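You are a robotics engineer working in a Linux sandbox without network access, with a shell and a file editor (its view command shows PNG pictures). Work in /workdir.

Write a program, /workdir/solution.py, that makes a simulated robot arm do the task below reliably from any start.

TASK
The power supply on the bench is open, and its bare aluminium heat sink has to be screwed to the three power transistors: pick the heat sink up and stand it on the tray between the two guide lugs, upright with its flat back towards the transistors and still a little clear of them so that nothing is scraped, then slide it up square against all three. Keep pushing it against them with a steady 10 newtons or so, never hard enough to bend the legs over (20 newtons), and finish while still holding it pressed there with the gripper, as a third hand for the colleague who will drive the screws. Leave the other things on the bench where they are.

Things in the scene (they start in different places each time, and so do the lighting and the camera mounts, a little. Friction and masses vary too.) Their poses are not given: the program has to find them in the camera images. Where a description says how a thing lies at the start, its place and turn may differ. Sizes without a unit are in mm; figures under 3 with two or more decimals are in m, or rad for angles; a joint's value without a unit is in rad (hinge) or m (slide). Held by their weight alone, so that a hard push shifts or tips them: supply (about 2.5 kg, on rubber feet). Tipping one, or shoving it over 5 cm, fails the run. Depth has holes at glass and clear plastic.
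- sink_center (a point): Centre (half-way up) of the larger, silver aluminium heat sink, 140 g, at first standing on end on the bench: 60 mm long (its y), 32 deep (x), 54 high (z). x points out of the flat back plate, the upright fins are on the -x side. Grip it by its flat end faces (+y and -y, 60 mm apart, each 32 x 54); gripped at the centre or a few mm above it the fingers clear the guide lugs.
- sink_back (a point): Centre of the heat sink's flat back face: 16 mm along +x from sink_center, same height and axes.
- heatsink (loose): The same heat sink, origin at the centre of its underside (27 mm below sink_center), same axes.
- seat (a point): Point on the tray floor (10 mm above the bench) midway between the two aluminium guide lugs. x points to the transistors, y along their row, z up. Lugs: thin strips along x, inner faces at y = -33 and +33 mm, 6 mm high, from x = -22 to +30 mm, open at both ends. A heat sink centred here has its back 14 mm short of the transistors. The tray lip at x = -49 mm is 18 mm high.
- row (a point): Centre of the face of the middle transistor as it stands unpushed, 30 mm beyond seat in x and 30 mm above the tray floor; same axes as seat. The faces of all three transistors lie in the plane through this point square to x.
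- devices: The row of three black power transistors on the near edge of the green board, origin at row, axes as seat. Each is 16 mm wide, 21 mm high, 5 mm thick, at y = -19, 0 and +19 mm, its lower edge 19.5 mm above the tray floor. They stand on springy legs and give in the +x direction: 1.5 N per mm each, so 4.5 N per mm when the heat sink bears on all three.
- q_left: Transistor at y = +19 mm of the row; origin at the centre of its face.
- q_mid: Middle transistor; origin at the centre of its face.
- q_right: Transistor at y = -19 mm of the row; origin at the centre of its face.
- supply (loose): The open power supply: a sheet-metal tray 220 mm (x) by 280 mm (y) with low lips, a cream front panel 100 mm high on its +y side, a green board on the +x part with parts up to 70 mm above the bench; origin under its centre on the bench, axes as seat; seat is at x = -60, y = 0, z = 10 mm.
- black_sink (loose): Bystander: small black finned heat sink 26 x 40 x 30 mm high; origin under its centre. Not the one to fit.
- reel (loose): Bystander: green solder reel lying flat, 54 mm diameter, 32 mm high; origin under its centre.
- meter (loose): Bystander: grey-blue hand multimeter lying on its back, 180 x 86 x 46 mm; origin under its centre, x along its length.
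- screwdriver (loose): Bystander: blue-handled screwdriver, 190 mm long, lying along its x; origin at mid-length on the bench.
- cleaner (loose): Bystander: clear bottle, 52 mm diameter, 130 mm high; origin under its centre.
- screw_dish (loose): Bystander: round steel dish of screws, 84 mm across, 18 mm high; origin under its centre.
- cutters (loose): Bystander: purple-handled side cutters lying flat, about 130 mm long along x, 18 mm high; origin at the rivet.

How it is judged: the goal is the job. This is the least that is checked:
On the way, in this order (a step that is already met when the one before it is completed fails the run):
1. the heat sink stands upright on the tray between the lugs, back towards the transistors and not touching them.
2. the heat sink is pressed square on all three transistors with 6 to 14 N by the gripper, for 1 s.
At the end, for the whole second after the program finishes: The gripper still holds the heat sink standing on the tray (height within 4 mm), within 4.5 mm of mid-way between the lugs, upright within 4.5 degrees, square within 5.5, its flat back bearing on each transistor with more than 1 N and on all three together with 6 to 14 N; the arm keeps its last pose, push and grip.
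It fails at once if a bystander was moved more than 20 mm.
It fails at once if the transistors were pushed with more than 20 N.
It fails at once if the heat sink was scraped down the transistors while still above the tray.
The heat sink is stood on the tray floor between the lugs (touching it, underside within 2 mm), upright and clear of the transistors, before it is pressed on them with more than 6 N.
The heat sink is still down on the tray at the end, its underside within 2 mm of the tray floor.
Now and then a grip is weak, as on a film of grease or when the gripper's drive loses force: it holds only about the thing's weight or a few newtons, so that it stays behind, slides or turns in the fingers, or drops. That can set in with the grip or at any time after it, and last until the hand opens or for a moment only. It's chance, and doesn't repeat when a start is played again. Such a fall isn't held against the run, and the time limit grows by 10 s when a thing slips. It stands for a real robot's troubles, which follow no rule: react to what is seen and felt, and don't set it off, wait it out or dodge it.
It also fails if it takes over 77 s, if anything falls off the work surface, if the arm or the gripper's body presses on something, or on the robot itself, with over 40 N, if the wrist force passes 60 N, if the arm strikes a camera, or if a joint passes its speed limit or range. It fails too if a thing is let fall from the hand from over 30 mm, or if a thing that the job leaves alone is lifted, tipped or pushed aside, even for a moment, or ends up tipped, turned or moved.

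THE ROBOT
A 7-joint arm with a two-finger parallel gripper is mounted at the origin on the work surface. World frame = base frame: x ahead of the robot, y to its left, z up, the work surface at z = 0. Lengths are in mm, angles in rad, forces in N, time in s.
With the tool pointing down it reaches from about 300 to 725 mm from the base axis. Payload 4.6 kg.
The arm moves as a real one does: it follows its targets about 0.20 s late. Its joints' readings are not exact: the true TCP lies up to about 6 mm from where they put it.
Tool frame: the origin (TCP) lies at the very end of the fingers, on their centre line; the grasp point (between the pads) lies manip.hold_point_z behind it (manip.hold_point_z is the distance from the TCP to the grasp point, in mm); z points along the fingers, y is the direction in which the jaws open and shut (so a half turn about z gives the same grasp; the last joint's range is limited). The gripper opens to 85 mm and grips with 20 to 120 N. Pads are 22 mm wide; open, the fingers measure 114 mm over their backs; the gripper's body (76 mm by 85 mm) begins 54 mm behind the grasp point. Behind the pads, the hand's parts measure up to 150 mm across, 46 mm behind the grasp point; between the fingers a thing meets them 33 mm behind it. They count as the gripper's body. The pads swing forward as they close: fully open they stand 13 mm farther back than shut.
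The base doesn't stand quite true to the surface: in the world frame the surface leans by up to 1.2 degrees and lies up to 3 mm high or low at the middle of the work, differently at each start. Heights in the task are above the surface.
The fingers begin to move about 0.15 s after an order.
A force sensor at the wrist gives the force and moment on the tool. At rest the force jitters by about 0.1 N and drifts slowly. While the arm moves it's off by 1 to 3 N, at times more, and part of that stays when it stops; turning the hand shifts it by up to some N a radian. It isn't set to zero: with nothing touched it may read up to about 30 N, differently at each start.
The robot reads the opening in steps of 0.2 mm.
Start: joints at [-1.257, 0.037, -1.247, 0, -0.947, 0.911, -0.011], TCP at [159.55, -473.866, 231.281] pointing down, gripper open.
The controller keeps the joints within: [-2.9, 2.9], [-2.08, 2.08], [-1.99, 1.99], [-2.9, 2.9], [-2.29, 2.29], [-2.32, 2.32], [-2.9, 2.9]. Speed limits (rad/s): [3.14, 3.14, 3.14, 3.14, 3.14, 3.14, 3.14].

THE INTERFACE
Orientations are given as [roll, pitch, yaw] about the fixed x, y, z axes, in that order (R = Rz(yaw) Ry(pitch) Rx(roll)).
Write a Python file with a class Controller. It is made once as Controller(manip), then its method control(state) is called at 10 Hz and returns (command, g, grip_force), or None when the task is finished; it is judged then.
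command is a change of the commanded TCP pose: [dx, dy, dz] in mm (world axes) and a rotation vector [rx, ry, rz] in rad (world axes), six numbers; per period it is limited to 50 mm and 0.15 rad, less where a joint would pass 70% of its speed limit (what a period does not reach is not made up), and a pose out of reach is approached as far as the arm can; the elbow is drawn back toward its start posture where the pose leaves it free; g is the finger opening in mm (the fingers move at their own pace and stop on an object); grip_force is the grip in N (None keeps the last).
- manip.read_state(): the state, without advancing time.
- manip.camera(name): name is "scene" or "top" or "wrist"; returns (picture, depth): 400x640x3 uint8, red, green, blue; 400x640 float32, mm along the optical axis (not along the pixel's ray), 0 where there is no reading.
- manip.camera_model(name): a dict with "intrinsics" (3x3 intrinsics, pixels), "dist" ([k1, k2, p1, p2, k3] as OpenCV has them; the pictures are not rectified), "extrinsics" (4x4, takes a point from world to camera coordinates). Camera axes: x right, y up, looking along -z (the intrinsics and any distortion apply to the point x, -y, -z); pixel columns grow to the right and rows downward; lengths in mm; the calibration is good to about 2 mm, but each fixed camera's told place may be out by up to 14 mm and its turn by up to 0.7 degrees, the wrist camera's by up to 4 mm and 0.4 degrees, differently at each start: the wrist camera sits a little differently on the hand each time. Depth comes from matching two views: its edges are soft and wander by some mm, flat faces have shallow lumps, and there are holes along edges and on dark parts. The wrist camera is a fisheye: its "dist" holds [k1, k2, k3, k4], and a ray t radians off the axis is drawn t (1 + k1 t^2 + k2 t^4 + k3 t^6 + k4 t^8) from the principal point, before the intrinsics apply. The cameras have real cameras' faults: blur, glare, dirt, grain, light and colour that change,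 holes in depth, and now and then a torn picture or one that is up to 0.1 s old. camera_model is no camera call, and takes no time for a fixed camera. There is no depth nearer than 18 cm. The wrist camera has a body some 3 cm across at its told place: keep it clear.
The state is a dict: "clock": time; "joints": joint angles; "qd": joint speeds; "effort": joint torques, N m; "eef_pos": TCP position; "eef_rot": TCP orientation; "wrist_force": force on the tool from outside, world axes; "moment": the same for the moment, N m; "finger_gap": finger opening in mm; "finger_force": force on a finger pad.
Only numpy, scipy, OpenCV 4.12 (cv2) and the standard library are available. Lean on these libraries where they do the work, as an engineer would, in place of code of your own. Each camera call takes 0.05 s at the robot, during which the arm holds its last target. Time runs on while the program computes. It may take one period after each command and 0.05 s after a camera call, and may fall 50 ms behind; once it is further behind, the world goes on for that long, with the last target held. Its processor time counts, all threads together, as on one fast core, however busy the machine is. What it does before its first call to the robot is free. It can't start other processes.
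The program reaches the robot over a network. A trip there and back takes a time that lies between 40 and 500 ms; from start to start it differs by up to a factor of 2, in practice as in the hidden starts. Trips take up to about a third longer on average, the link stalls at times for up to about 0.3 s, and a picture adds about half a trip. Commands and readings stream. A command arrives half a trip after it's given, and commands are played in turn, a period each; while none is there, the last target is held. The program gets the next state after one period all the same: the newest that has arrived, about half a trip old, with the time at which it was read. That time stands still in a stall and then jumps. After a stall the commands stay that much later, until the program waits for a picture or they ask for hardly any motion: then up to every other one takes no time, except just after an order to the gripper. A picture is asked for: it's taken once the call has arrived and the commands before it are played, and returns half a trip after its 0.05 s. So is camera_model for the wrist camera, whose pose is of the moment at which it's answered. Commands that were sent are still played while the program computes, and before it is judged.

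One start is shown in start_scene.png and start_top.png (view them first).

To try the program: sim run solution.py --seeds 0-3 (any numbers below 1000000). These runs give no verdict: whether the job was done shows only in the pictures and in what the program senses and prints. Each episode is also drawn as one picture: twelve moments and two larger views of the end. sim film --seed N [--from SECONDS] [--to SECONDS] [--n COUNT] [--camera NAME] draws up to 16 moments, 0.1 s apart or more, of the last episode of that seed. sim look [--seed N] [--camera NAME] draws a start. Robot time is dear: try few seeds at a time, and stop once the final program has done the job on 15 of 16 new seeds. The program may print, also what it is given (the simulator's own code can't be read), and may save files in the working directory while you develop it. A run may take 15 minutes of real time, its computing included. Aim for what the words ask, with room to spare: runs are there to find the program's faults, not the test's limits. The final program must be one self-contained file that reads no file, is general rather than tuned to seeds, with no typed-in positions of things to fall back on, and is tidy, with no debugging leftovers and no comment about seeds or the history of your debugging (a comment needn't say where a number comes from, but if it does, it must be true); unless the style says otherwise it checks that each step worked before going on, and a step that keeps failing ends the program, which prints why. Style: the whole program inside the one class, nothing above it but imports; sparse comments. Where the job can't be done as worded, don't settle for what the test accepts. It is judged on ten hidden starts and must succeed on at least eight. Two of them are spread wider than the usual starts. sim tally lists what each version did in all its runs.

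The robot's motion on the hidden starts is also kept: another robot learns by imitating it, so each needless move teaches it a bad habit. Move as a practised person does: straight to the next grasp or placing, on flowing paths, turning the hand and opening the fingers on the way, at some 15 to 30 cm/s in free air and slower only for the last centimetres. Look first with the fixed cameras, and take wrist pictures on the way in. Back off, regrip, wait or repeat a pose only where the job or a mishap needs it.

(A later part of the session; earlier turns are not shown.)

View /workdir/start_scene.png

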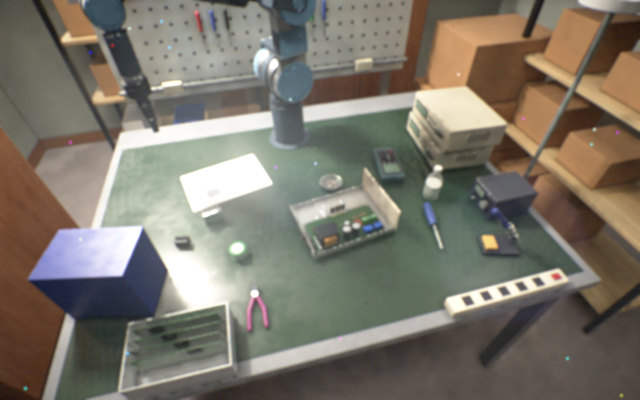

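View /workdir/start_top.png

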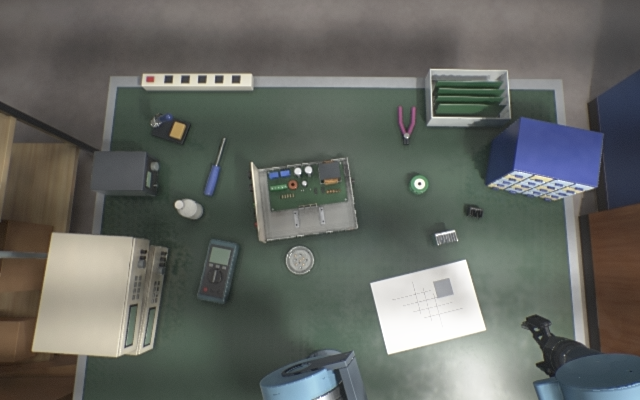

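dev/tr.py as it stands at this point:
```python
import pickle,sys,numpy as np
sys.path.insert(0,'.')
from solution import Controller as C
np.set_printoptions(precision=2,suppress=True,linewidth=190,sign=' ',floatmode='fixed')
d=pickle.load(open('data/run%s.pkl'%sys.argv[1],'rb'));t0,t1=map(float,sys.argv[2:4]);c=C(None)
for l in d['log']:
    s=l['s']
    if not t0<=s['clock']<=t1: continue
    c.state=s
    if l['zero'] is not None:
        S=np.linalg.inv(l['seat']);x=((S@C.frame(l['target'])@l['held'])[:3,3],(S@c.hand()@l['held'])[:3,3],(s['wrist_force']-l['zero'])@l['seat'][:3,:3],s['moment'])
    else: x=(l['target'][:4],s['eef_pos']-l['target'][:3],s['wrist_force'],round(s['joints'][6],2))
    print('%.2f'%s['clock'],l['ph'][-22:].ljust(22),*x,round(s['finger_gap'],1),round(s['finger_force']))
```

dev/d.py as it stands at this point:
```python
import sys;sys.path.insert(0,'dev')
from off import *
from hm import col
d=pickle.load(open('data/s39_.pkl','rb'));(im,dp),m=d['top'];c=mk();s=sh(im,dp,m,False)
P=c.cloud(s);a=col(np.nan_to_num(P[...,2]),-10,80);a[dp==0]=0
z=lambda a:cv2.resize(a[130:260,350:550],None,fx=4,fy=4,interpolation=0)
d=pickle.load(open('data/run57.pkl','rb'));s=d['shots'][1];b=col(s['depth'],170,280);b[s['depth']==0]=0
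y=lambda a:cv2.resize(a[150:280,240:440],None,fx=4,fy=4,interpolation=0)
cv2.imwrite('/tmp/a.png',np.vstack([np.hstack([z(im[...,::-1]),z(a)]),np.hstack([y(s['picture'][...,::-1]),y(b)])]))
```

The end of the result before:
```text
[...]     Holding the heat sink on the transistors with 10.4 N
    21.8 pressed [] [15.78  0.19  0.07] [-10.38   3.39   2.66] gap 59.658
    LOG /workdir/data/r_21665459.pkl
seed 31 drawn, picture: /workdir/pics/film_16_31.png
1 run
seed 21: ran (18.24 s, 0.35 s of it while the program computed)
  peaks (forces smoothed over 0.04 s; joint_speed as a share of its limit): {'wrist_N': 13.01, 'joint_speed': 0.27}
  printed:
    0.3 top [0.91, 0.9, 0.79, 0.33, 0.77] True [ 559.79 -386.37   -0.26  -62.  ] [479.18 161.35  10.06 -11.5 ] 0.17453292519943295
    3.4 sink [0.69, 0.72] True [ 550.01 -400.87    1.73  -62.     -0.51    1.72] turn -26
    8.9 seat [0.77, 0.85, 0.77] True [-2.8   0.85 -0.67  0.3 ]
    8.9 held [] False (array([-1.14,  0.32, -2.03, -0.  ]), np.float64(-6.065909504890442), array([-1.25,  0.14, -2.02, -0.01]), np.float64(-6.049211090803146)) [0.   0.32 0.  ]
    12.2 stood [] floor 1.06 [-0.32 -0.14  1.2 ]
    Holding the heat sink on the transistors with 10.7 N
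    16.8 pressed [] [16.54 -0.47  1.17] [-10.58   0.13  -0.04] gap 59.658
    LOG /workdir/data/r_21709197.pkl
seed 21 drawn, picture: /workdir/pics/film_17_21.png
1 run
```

```bash
cd /workdir; python3 dev/tr.py 31 12 23 | cut -c1-135; python3 dev/tr.py 21 12 17 | cut -c1-135
cat > dev/vs.py <<'E'
import pickle,sys,cv2,numpy as np
L=[]
for n in sys.argv[1:]:
    d=pickle.load(open('data/run%s.pkl'%n,'rb'))
    for s in d['shots'][1:]:
        if s['fisheye']: L.append(cv2.putText(cv2.resize(s['picture'][130:310,220:460,::-1],None,fx=2,fy=2,interpolation=cv2.INTER_CUBIC),'%s %.1f'%(n,s['state']['clock']),(2,14),0,.5,(0,255,255),2))
while len(L)%3: L.append(L[0]*0)
cv2.imwrite('/tmp/a.png',np.vstack([np.hstack(L[i:i+3]) for i in range(0,len(L),3)]))
E
python3 dev/vs.py 31 51 21 39
```

View /tmp/a.png

```text
12.00 stand/stand            [ 4.00 -0.00  0.12] [ 4.02 -0.23  1.32] [-0.01  0.08  0.12] [-0.07  0.20  0.22] 59.7 28
12.01 stand/stand            [ 4.00 -0.00  0.07] [ 4.02 -0.23  1.30] [ 0.13  0.13  0.39] [-0.07  0.20  0.22] 59.7 28
12.21 press/press            [ 5.36 -0.00  1.03] [ 4.16 -0.19  1.03] [ 0.09  0.18  2.24] [-0.12  0.20  0.21] 59.7 28
12.28 press/press            [ 6.56 -0.00  1.03] [ 4.25 -0.19  0.90] [ 0.35  0.35  3.47] [-0.07  0.19  0.22] 59.8 28
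12.40 press/press            [ 7.76  0.00  1.03] [ 4.28 -0.17  0.72] [ 0.01  0.52  4.17] [-0.08  0.19  0.22] 59.8 28
12.52 press/press            [ 8.96  0.00  1.03] [ 4.24 -0.17  0.48] [ 0.15  0.72  4.37] [-0.05  0.15  0.23] 59.8 28
12.62 press/press            [10.16 -0.00  1.03] [ 4.37 -0.20  0.09] [-0.47  0.21  3.48] [-0.16  0.32  0.21] 59.8 28
12.71 press/press            [11.36 -0.00  1.03] [ 5.09 -0.17  0.23] [-0.40  0.22 -0.23] [-0.08  0.21  0.22] 59.7 28
12.82 press/press            [ 12.56   0.00   1.03] [ 6.52 -0.16  0.61] [-0.25  0.11 -0.07] [-0.08  0.19  0.23] 59.7 28
12.91 press/press            [13.76 -0.00  0.99] [ 7.73 -0.13  0.85] [-0.18 -0.19 -0.04] [-0.08  0.20  0.21] 59.7 28
13.02 press/press            [14.16 -0.00  0.95] [ 9.15 -0.11  1.02] [-0.33 -0.13  0.09] [-0.07  0.20  0.23] 59.7 28
13.10 press/press            [14.56 -0.00  0.91] [10.20 -0.09  1.10] [-0.12 -0.32  0.34] [-0.07  0.20  0.21] 59.7 28
13.22 press/press            [14.95 -0.00  0.87] [11.62 -0.08  1.15] [-0.56  0.14 -0.03] [-0.08  0.20  0.22] 59.7 28
13.30 press/press            [15.35 -0.00  0.83] [12.60 -0.07  1.15] [-0.19 -0.05 -0.35] [-0.07  0.20  0.22] 59.7 28
13.40 press/press            [15.75 -0.00  0.79] [13.50 -0.04  1.14] [-0.28  0.08  0.20] [-0.07  0.21  0.23] 59.7 28
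13.46 press/press            [ 16.15   0.00   0.75] [13.84 -0.05  1.12] [ 0.34  0.05 -0.11] [-0.07  0.19  0.22] 59.7 28
13.61 press/press            [16.55 -0.00  0.71] [14.54 -0.03  1.08] [-0.34 -0.28  0.43] [-0.08  0.26  0.24] 59.7 28
13.71 press/press            [16.92 -0.00  0.67] [14.80 -0.04  1.02] [-1.19 -0.22  0.20] [-0.07  0.39  0.25] 59.7 28
13.81 press/press            [17.24 -0.00  0.63] [14.98 -0.02  0.92] [-2.19  0.13  0.36] [-0.06  0.55  0.25] 59.7 28
13.91 press/press            [17.56 -0.00  0.61] [15.31 -0.03  0.89] [-2.24 -0.01  0.77] [-0.07  0.59  0.25] 59.7 28
13.99 press/press            [17.88 -0.00  0.57] [15.76 -0.02  0.88] [-2.41  0.30  0.38] [-0.05  0.57  0.26] 59.7 28
14.11 press/press            [18.21 -0.00  0.53] [16.32 -0.01  0.87] [-2.10 -0.16  0.27] [-0.07  0.57  0.25] 59.7 27
14.21 press/press            [18.52 -0.00  0.49] [16.72 -0.01  0.85] [-2.39 -0.19  0.39] [-0.06  0.57  0.25] 59.7 27
14.28 press/press            [18.84 -0.00  0.45] [17.01 -0.01  0.84] [-2.28  0.13  0.44] [-0.06  0.56  0.25] 59.7 27
14.38 press/press            [19.16 -0.00  0.43] [17.34 -0.02  0.81] [-2.42  0.31  1.06] [-0.06  0.56  0.24] 59.7 27
14.51 press/press            [19.47 -0.00  0.42] [17.80 -0.00  0.82] [-2.57  0.15  1.62] [-0.09  0.59  0.25] 59.7 27
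14.58 press/press            [19.78 -0.00  0.42] [18.06 -0.02  0.80] [-2.51  1.03  2.05] [ 0.03  0.61  0.25] 59.7 28
14.71 press/press            [20.09 -0.00  0.41] [18.43 -0.02  0.74] [-2.54  1.23  2.19] [ 0.05  0.61  0.25] 59.7 28
14.78 press/press            [20.40 -0.00  0.41] [18.69 -0.05  0.72] [-2.54  1.35  2.06] [ 0.05  0.62  0.25] 59.7 28
14.92 press/press            [ 20.71   0.00   0.40] [19.10 -0.09  0.66] [-2.55  1.05  2.07] [ 0.05  0.62  0.25] 59.7 28
15.00 press/press            [21.03 -0.00  0.39] [19.32 -0.10  0.62] [-2.40  1.06  1.84] [ 0.05  0.62  0.25] 59.7 28
15.10 press/press            [21.34 -0.00  0.38] [19.62 -0.13  0.60] [-2.50  0.68  1.72] [ 0.05  0.63  0.25] 59.7 28
15.22 press/press            [21.64 -0.00  0.37] [19.98 -0.11  0.58] [-2.69  0.85  1.32] [ 0.05  0.61  0.27] 59.7 28
15.30 press/press            [ 21.96   0.00   0.36] [20.26 -0.13  0.58] [-2.40  0.97  1.79] [ 0.05  0.62  0.26] 59.7 28
15.40 s/regrip/release/until [ 15.41   0.00   0.36] [14.00 -0.12  0.56] [-2.59  0.67  1.43] [ 0.04  0.62  0.25] 59.7 28
15.50 s/regrip/release/until [ 15.41   0.00   0.36] [14.34 -0.11  0.57] [-2.52  0.54  1.58] [ 0.05  0.61  0.25] 59.7 28
15.60 s/regrip/release/until [ 15.41   0.00   0.36] [14.64 -0.11  0.56] [-2.43  0.86  1.60] [ 0.04  0.62  0.25] 59.7 28
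15.70 s/regrip/release/until [ 15.41   0.00   0.36] [14.96 -0.11  0.56] [-2.57  0.57  1.80] [ 0.04  0.62  0.26] 59.7 28
15.82 s/regrip/release/until [ 15.41   0.00   0.36] [15.29 -0.12  0.55] [-0.16 -0.36  1.38] [-0.08  0.22  0.22] 60.1 0
15.91 s/regrip/release/until [ 15.41   0.00   0.36] [15.81 -0.15  0.73] [-0.29 -0.41  1.36] [-0.08  0.20  0.22] 72.5 0
15.99 ress/press/regrip/move [13.58 -0.67  0.18] [15.85 -0.16  0.73] [-0.14 -0.22  1.58] [-0.07  0.21  0.22] 76.0 0
16.48 ress/press/regrip/move [ 9.66 -2.13 -0.22] [15.79 -0.14  0.60] [-0.15 -0.30  1.18] [-0.08  0.21  0.22] 76.0 0
16.57 ress/press/regrip/move [ 7.83 -2.80 -0.41] [15.65 -0.15  0.56] [-0.26 -0.18  1.43] [-0.06  0.22  0.21] 76.0 0
16.67 ss/regrip/settle/until [ 7.83 -2.80 -0.41] [15.41 -0.20  0.61] [ 0.03 -0.28  1.57] [-0.06  0.19  0.22] 76.0 0
16.78 ss/regrip/settle/until [ 7.83 -2.80 -0.41] [13.44 -0.89  0.49] [ 0.14 -0.22  1.44] [-0.07  0.20  0.22] 76.0 0
16.84 ss/regrip/settle/until [ 7.83 -2.80 -0.41] [11.87 -1.43  0.32] [ 0.35 -0.16  1.86] [-0.08  0.21  0.22] 76.0 0
16.96 ss/regrip/settle/until [ 7.83 -2.80 -0.41] [ 9.34 -2.37  0.00] [-0.60  0.40  1.71] [-0.07  0.22  0.22] 76.0 0
17.07 ress/press/regrip/tare [ 7.83 -2.80 -0.41] [ 8.37 -2.78 -0.11] [ 0.02  0.28  1.39] [-0.07  0.21  0.22] 76.0 0
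17.18 ress/press/regrip/tare [ 7.83 -2.80 -0.41] [ 8.06 -2.87 -0.15] [-0.13 -0.17  1.56] [-0.08  0.21  0.22] 76.0 0
17.27 ress/regrip/grip/until [ 7.83 -2.80 -0.41] [ 7.95 -2.93 -0.19] [ 0.07  0.03 -0.02] [-0.08  0.21  0.22] 76.0 0
17.37 ress/regrip/grip/until [ 7.83 -2.80 -0.41] [ 7.88 -2.94 -0.21] [ 0.01 -0.40 -0.03] [-0.07  0.21  0.22] 76.0 0
17.47 ress/regrip/grip/until [ 7.83 -2.80 -0.41] [ 7.86 -2.95 -0.23] [-0.34 -0.10 -0.07] [-0.07  0.21  0.22] 76.0 0
17.57 ress/regrip/grip/until [ 7.83 -2.80 -0.41] [ 7.86 -2.96 -0.22] [-0.11 -0.27  0.16] [-0.08  0.23  0.22] 76.0 0
17.66 ress/regrip/grip/until [ 7.83 -2.80 -0.41] [ 7.86 -2.95 -0.21] [-0.23 -0.19  0.19] [-0.07  0.22  0.22] 66.8 0
17.77 press/press            [ 14.38   0.00   0.00] [ 13.99   0.24   0.00] [-0.44  1.17  5.34] [ 0.18  0.27  0.22] 59.7 42
17.88 press/press            [ 14.78   0.00   0.00] [ 13.99   0.24   0.02] [-0.26  1.24  5.12] [ 0.17  0.26  0.22] 59.7 42
17.98 press/press            [ 15.18   0.00   0.00] [ 14.00   0.24   0.02] [-0.33  1.17  5.37] [ 0.18  0.26  0.23] 59.7 42
18.08 press/press            [ 15.57   0.00   0.00] [13.97  0.21 -0.00] [-0.62  0.27  5.19] [ 0.03  0.27  0.25] 59.7 42
18.16 press/press            [ 15.95   0.00   0.00] [ 14.00   0.15   0.01] [-0.80  0.80  5.34] [ 0.11  0.31  0.28] 59.7 42
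18.27 press/press            [ 16.28   0.00   0.00] [ 14.04   0.14   0.02] [-1.99  2.57  3.47] [ 0.36  0.50  0.30] 59.7 42
18.36 press/press            [ 16.55   0.00   0.00] [ 14.26   0.17   0.01] [-3.60  3.16  4.45] [ 0.50  0.78  0.30] 59.7 42
18.48 press/press            [ 16.76   0.00   0.04] [ 14.49   0.17   0.02] [-4.85  3.60  6.16] [ 0.59  1.01  0.33] 59.7 42
18.57 press/press            [ 16.95   0.00   0.10] [14.66  0.18 -0.01] [-5.72  3.85  6.90] [ 0.61  1.16  0.33] 59.7 42
18.67 press/press            [ 17.08   0.00   0.16] [ 14.85   0.19   0.01] [-6.93  3.79  7.69] [ 0.62  1.31  0.34] 59.7 43
18.78 press/press            [ 17.18   0.00   0.23] [15.02  0.18 -0.01] [-7.82  3.77  8.55] [ 0.63  1.48  0.36] 59.7 43
18.88 press/press            [ 17.26   0.00   0.31] [15.13  0.20 -0.00] [-8.23  3.52  8.61] [ 0.63  1.55  0.37] 59.7 43
18.98 press/press            [17.33 -0.00  0.38] [15.21  0.18 -0.00] [-8.58  3.72  8.48] [ 0.64  1.61  0.37] 59.7 43
19.07 press/press            [ 17.39   0.00   0.44] [ 15.29   0.18   0.01] [-8.95  3.53  8.18] [ 0.63  1.63  0.37] 59.7 43
19.18 press/press            [ 17.44   0.00   0.50] [15.32  0.18 -0.00] [-8.92  3.66  7.20] [ 0.62  1.64  0.36] 59.7 43
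19.27 press/press            [ 17.49   0.00   0.55] [ 15.35   0.19   0.01] [-9.10  3.53  6.54] [ 0.62  1.64  0.37] 59.7 43
19.37 press/press            [ 17.54   0.00   0.59] [ 15.36   0.20   0.02] [-9.02  3.56  5.93] [ 0.64  1.64  0.38] 59.7 43
19.45 press/press            [ 17.59   0.00   0.62] [ 15.39   0.20   0.05] [-9.04  3.60  5.27] [ 0.63  1.64  0.37] 59.7 43
19.58 press/press            [ 17.66   0.00   0.65] [ 15.41   0.18   0.06] [-8.68  3.61  4.28] [ 0.63  1.61  0.37] 59.7 43
19.67 press/press            [ 17.72   0.00   0.66] [ 15.41   0.18   0.04] [-8.67  3.69  3.95] [ 0.62  1.62  0.38] 59.7 43
19.77 press/press            [ 17.79   0.00   0.68] [ 15.40   0.20   0.05] [-8.49  3.37  3.61] [ 0.62  1.60  0.37] 59.7 42
19.88 press/press            [ 17.85   0.00   0.68] [ 15.40   0.20   0.04] [-8.94  3.62  2.89] [ 0.62  1.62  0.37] 59.7 42
19.98 press/press            [ 17.91   0.00   0.69] [ 15.45   0.20   0.06] [-8.80  3.45  2.87] [ 0.61  1.62  0.38] 59.7 42
20.07 press/press            [ 17.97   0.00   0.69] [ 15.45   0.21   0.06] [-8.83  3.63  2.75] [ 0.62  1.62  0.38] 59.7 42
20.18 press/press            [ 18.02   0.00   0.69] [ 15.51   0.19   0.06] [-9.05  3.34  2.87] [ 0.63  1.66  0.38] 59.7 42
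20.28 press/press            [ 18.06   0.00   0.70] [ 15.55   0.19   0.06] [-9.13  3.68  2.93] [ 0.62  1.68  0.37] 59.7 42
20.35 press/press            [ 18.11   0.00   0.70] [ 15.57   0.18   0.08] [-9.20  3.30  3.00] [ 0.62  1.70  0.38] 59.7 42
20.46 press/press            [ 18.14   0.00   0.71] [ 15.57   0.19   0.05] [-9.46  3.61  3.00] [ 0.62  1.73  0.39] 59.7 42
20.57 press/press            [ 18.18   0.00   0.72] [ 15.62   0.18   0.07] [-9.43  3.63  3.24] [ 0.62  1.76  0.39] 59.7 42
20.68 press/press            [ 18.20   0.00   0.73] [ 15.66   0.19   0.07] [-9.67  3.40  3.23] [ 0.62  1.77  0.37] 59.7 42
20.77 press/press            [ 18.23   0.00   0.74] [ 15.66   0.21   0.05] [-9.70  3.75  3.28] [ 0.63  1.78  0.39] 59.7 42
20.85 press/press            [ 18.25   0.00   0.75] [ 15.69   0.20   0.07] [-9.80  3.54  3.26] [ 0.62  1.80  0.39] 59.7 42
20.98 press/press            [ 18.27   0.00   0.76] [ 15.72   0.20   0.08] [-9.78  3.66  3.24] [ 0.63  1.81  0.40] 59.7 42
21.07 press/press            [ 18.28   0.00   0.76] [ 15.71   0.20   0.07] [-9.91  3.49  3.26] [ 0.62  1.82  0.38] 59.7 42
21.17 press/press            [ 18.30   0.00   0.77] [ 15.71   0.19   0.05] [-9.80  3.62  3.00] [ 0.63  1.82  0.39] 59.7 42
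21.23 press/press            [ 18.30   0.00   0.78] [ 15.73   0.20   0.08] [-10.24   3.47   3.10] [ 0.62  1.83  0.39] 59.7 42
21.38 press/press            [ 18.32   0.00   0.78] [ 15.77   0.21   0.08] [-10.02   3.54   2.94] [ 0.63  1.85  0.38] 59.7 42
21.46 press/press            [ 18.34   0.00   0.79] [ 15.77   0.19   0.08] [-9.72  3.35  2.72] [ 0.62  1.78  0.39] 59.7 42
21.57 press/press            [ 18.34   0.00   0.79] [ 15.77   0.19   0.08] [-10.15   3.70   2.99] [ 0.63  1.84  0.39] 59.7 42
21.67 press/press            [ 18.34   0.00   0.80] [ 15.77   0.20   0.07] [-10.37   3.37   2.93] [ 0.63  1.84  0.39] 59.7 42
21.75                        [ 18.34   0.00   0.80] [ 15.78   0.19   0.07] [-10.38   3.39   2.66] [ 0.62  1.87  0.39] 59.7 42
12.04 stand/stand            [ 4.00 -0.00  0.22] [ 3.91 -0.26  1.42] [-0.10  0.05  0.08] [-0.15 -0.07 -0.01] 59.7 43
12.12 stand/stand            [ 4.00 -0.00  0.07] [ 3.95 -0.24  1.27] [-0.27 -0.29  0.05] [-0.16 -0.06 -0.02] 59.7 43
12.25 press/press            [ 5.20  0.00  1.06] [ 4.00 -0.22  1.06] [-0.32 -0.14  1.20] [-0.20 -0.05 -0.02] 59.7 43
12.35 press/press            [ 6.40  0.00  1.06] [ 4.14 -0.13  1.01] [-0.92 -0.44  4.23] [-0.33 -0.02 -0.04] 59.7 44
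12.44 press/press            [ 7.60  0.00  1.06] [ 4.32 -0.05  0.98] [-1.43 -0.68  7.48] [-0.47 -0.02 -0.06] 59.7 44
12.53 press/press            [ 8.80 -0.00  1.06] [ 4.41 -0.02  0.95] [-1.85 -0.86 10.41] [-0.57  0.02 -0.08] 59.7 44
12.65 press/press            [ 10.00   0.00   1.06] [ 4.88  0.20  0.93] [-2.38 -1.30 11.95] [-0.65  0.02 -0.08] 59.7 45
12.73 press/press            [ 11.20   0.00   1.06] [ 5.59  0.32  0.96] [-2.14  0.31 10.10] [-0.36  0.03 -0.05] 59.7 44
12.85 press/press            [12.40 -0.00  1.06] [ 6.77  0.24  0.97] [-1.79  0.36  9.04] [-0.31  0.02 -0.05] 59.7 44
12.95 press/press            [ 13.60   0.00   1.13] [ 7.92  0.16  0.98] [-2.23  0.34  8.76] [-0.31  0.01 -0.03] 59.7 44
13.04 press/press            [ 13.93   0.00   1.20] [ 9.04  0.10  0.99] [-1.98  0.19  8.40] [-0.31  0.00 -0.04] 59.7 44
13.12 press/press            [ 14.26   0.00   1.27] [ 10.05   0.05   0.99] [-1.99  0.52  8.22] [-0.32  0.01 -0.03] 59.7 44
13.25 press/press            [ 14.59   0.00   1.34] [11.60 -0.03  1.00] [-2.12  0.05  8.17] [-0.31  0.01 -0.04] 59.7 44
13.35 press/press            [ 14.94   0.00   1.39] [12.76 -0.12  1.01] [-1.44  0.23  7.09] [-0.29  0.00 -0.03] 59.7 44
13.44 press/press            [ 15.29   0.00   1.44] [13.50 -0.20  1.03] [-1.63  0.60  6.47] [-0.27 -0.02 -0.04] 59.7 44
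13.55 press/press            [ 15.65   0.00   1.48] [14.00 -0.25  1.01] [-1.39 -0.02  6.04] [-0.29 -0.02 -0.03] 59.7 44
13.63 press/press            [ 16.01   0.00   1.51] [14.25 -0.26  1.04] [-1.12  0.26  4.62] [-0.20 -0.01 -0.02] 59.7 44
13.75 press/press            [16.37 -0.00  1.51] [14.40 -0.29  1.07] [-1.48  0.26  2.42] [-0.16  0.09 -0.02] 59.7 43
13.84 press/press            [ 16.68   0.00   1.49] [14.61 -0.30  1.12] [-2.45  0.50  0.97] [-0.06  0.23 -0.00] 59.7 43
13.94 press/press            [ 16.97   0.00   1.45] [14.84 -0.36  1.15] [-2.94  0.74 -0.01] [ 0.03  0.40 -0.00] 59.7 43
14.04 press/press            [17.22 -0.00  1.41] [15.15 -0.38  1.21] [-4.26  0.78 -1.32] [ 0.09  0.62  0.00] 59.7 43
14.15 press/press            [ 17.41   0.00   1.37] [15.45 -0.41  1.23] [-5.40  0.44 -1.25] [ 0.13  0.85 -0.01] 59.7 43
14.24 press/press            [17.56 -0.00  1.33] [15.67 -0.43  1.23] [-6.60  0.72 -0.31] [ 0.16  0.97 -0.01] 59.7 43
14.35 press/press            [ 17.66   0.00   1.29] [15.91 -0.45  1.20] [-7.75  0.44  0.57] [ 0.18  1.11 -0.01] 59.7 43
14.44 press/press            [ 17.73   0.00   1.28] [16.09 -0.44  1.21] [-8.57  0.37  1.60] [ 0.17  1.21 -0.01] 59.7 43
14.51 press/press            [ 17.79   0.00   1.27] [16.19 -0.45  1.18] [-8.90  0.74  1.92] [ 0.19  1.28 -0.01] 59.7 44
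14.65 press/press            [ 17.80   0.00   1.28] [16.37 -0.47  1.14] [-9.92  0.11  3.21] [ 0.16  1.41 -0.03] 59.7 44
14.74 press/press            [17.79 -0.00  1.30] [16.45 -0.45  1.13] [-10.53   0.34   3.94] [ 0.13  1.47 -0.03] 59.7 44
14.84 press/press            [ 17.77   0.00   1.33] [16.53 -0.46  1.12] [-10.94   0.40   4.76] [ 0.13  1.53 -0.04] 59.7 44
14.95 press/press            [17.72 -0.00  1.35] [16.60 -0.44  1.12] [-11.36   0.09   4.86] [ 0.13  1.56 -0.05] 59.7 44
15.04 press/press            [ 17.68   0.00   1.39] [16.61 -0.46  1.12] [-11.47   0.10   5.25] [ 0.13  1.57 -0.05] 59.7 44
15.14 press/press            [ 17.63   0.00   1.41] [16.60 -0.45  1.12] [-11.51   0.08   4.60] [ 0.14  1.59 -0.04] 59.7 44
15.24 press/press            [17.59 -0.00  1.44] [16.60 -0.43  1.13] [-11.30   0.14   4.43] [ 0.13  1.58 -0.04] 59.7 44
15.34 press/press            [17.55 -0.00  1.45] [16.61 -0.46  1.13] [-11.22  -0.04   3.80] [ 0.15  1.57 -0.03] 59.7 44
15.44 press/press            [ 17.53   0.00   1.46] [16.60 -0.46  1.12] [-10.93  -0.01   3.49] [ 0.16  1.55 -0.02] 59.7 44
15.55 press/press            [17.50 -0.00  1.47] [16.58 -0.46  1.12] [-10.91   0.36   3.46] [ 0.17  1.53 -0.02] 59.7 44
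15.62 press/press            [ 17.48   0.00   1.48] [16.59 -0.46  1.12] [-10.83   0.33   3.30] [ 0.18  1.53 -0.02] 59.7 44
15.73 press/press            [ 17.47   0.00   1.49] [16.58 -0.46  1.12] [-10.67   0.43   2.95] [ 0.19  1.51 -0.01] 59.7 44
15.85 press/press            [17.46 -0.00  1.49] [16.59 -0.47  1.14] [-10.51   0.58   2.71] [ 0.20  1.50 -0.02] 59.7 44
15.95 press/press            [ 17.45   0.00   1.49] [16.61 -0.47  1.15] [-10.58   0.52   2.40] [ 0.20  1.50 -0.01] 59.7 44
16.04 press/press            [ 17.44   0.00   1.49] [16.58 -0.47  1.14] [-10.49   0.59   2.41] [ 0.21  1.50 -0.00] 59.7 44
16.12 press/press            [ 17.43   0.00   1.47] [16.58 -0.48  1.14] [-10.51   0.69   1.13] [ 0.24  1.54 -0.01] 59.7 44
16.25 press/press            [ 17.42   0.00   1.43] [16.54 -0.45  1.16] [-10.49   0.64   0.43] [ 0.23  1.56 -0.01] 59.7 44
16.32 press/press            [17.42 -0.00  1.39] [16.54 -0.47  1.17] [-10.33   0.70  -0.06] [ 0.26  1.57 -0.00] 59.7 44
16.44 press/press            [ 17.42   0.00   1.35] [16.52 -0.45  1.17] [-10.37   0.77  -0.89] [ 0.25  1.59 -0.00] 59.7 44
16.54 press/press            [ 17.41   0.00   1.31] [16.53 -0.45  1.17] [-10.44   0.44  -1.40] [ 0.26  1.60 -0.01] 59.7 44
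16.62 press/press            [17.40 -0.00  1.27] [16.54 -0.45  1.18] [-10.66   0.56  -0.01] [ 0.21  1.63 -0.02] 59.7 43
16.75                        [17.40 -0.00  1.27] [16.54 -0.47  1.17] [-10.58   0.13  -0.04] [ 0.19  1.63 -0.03] 59.7 43
```

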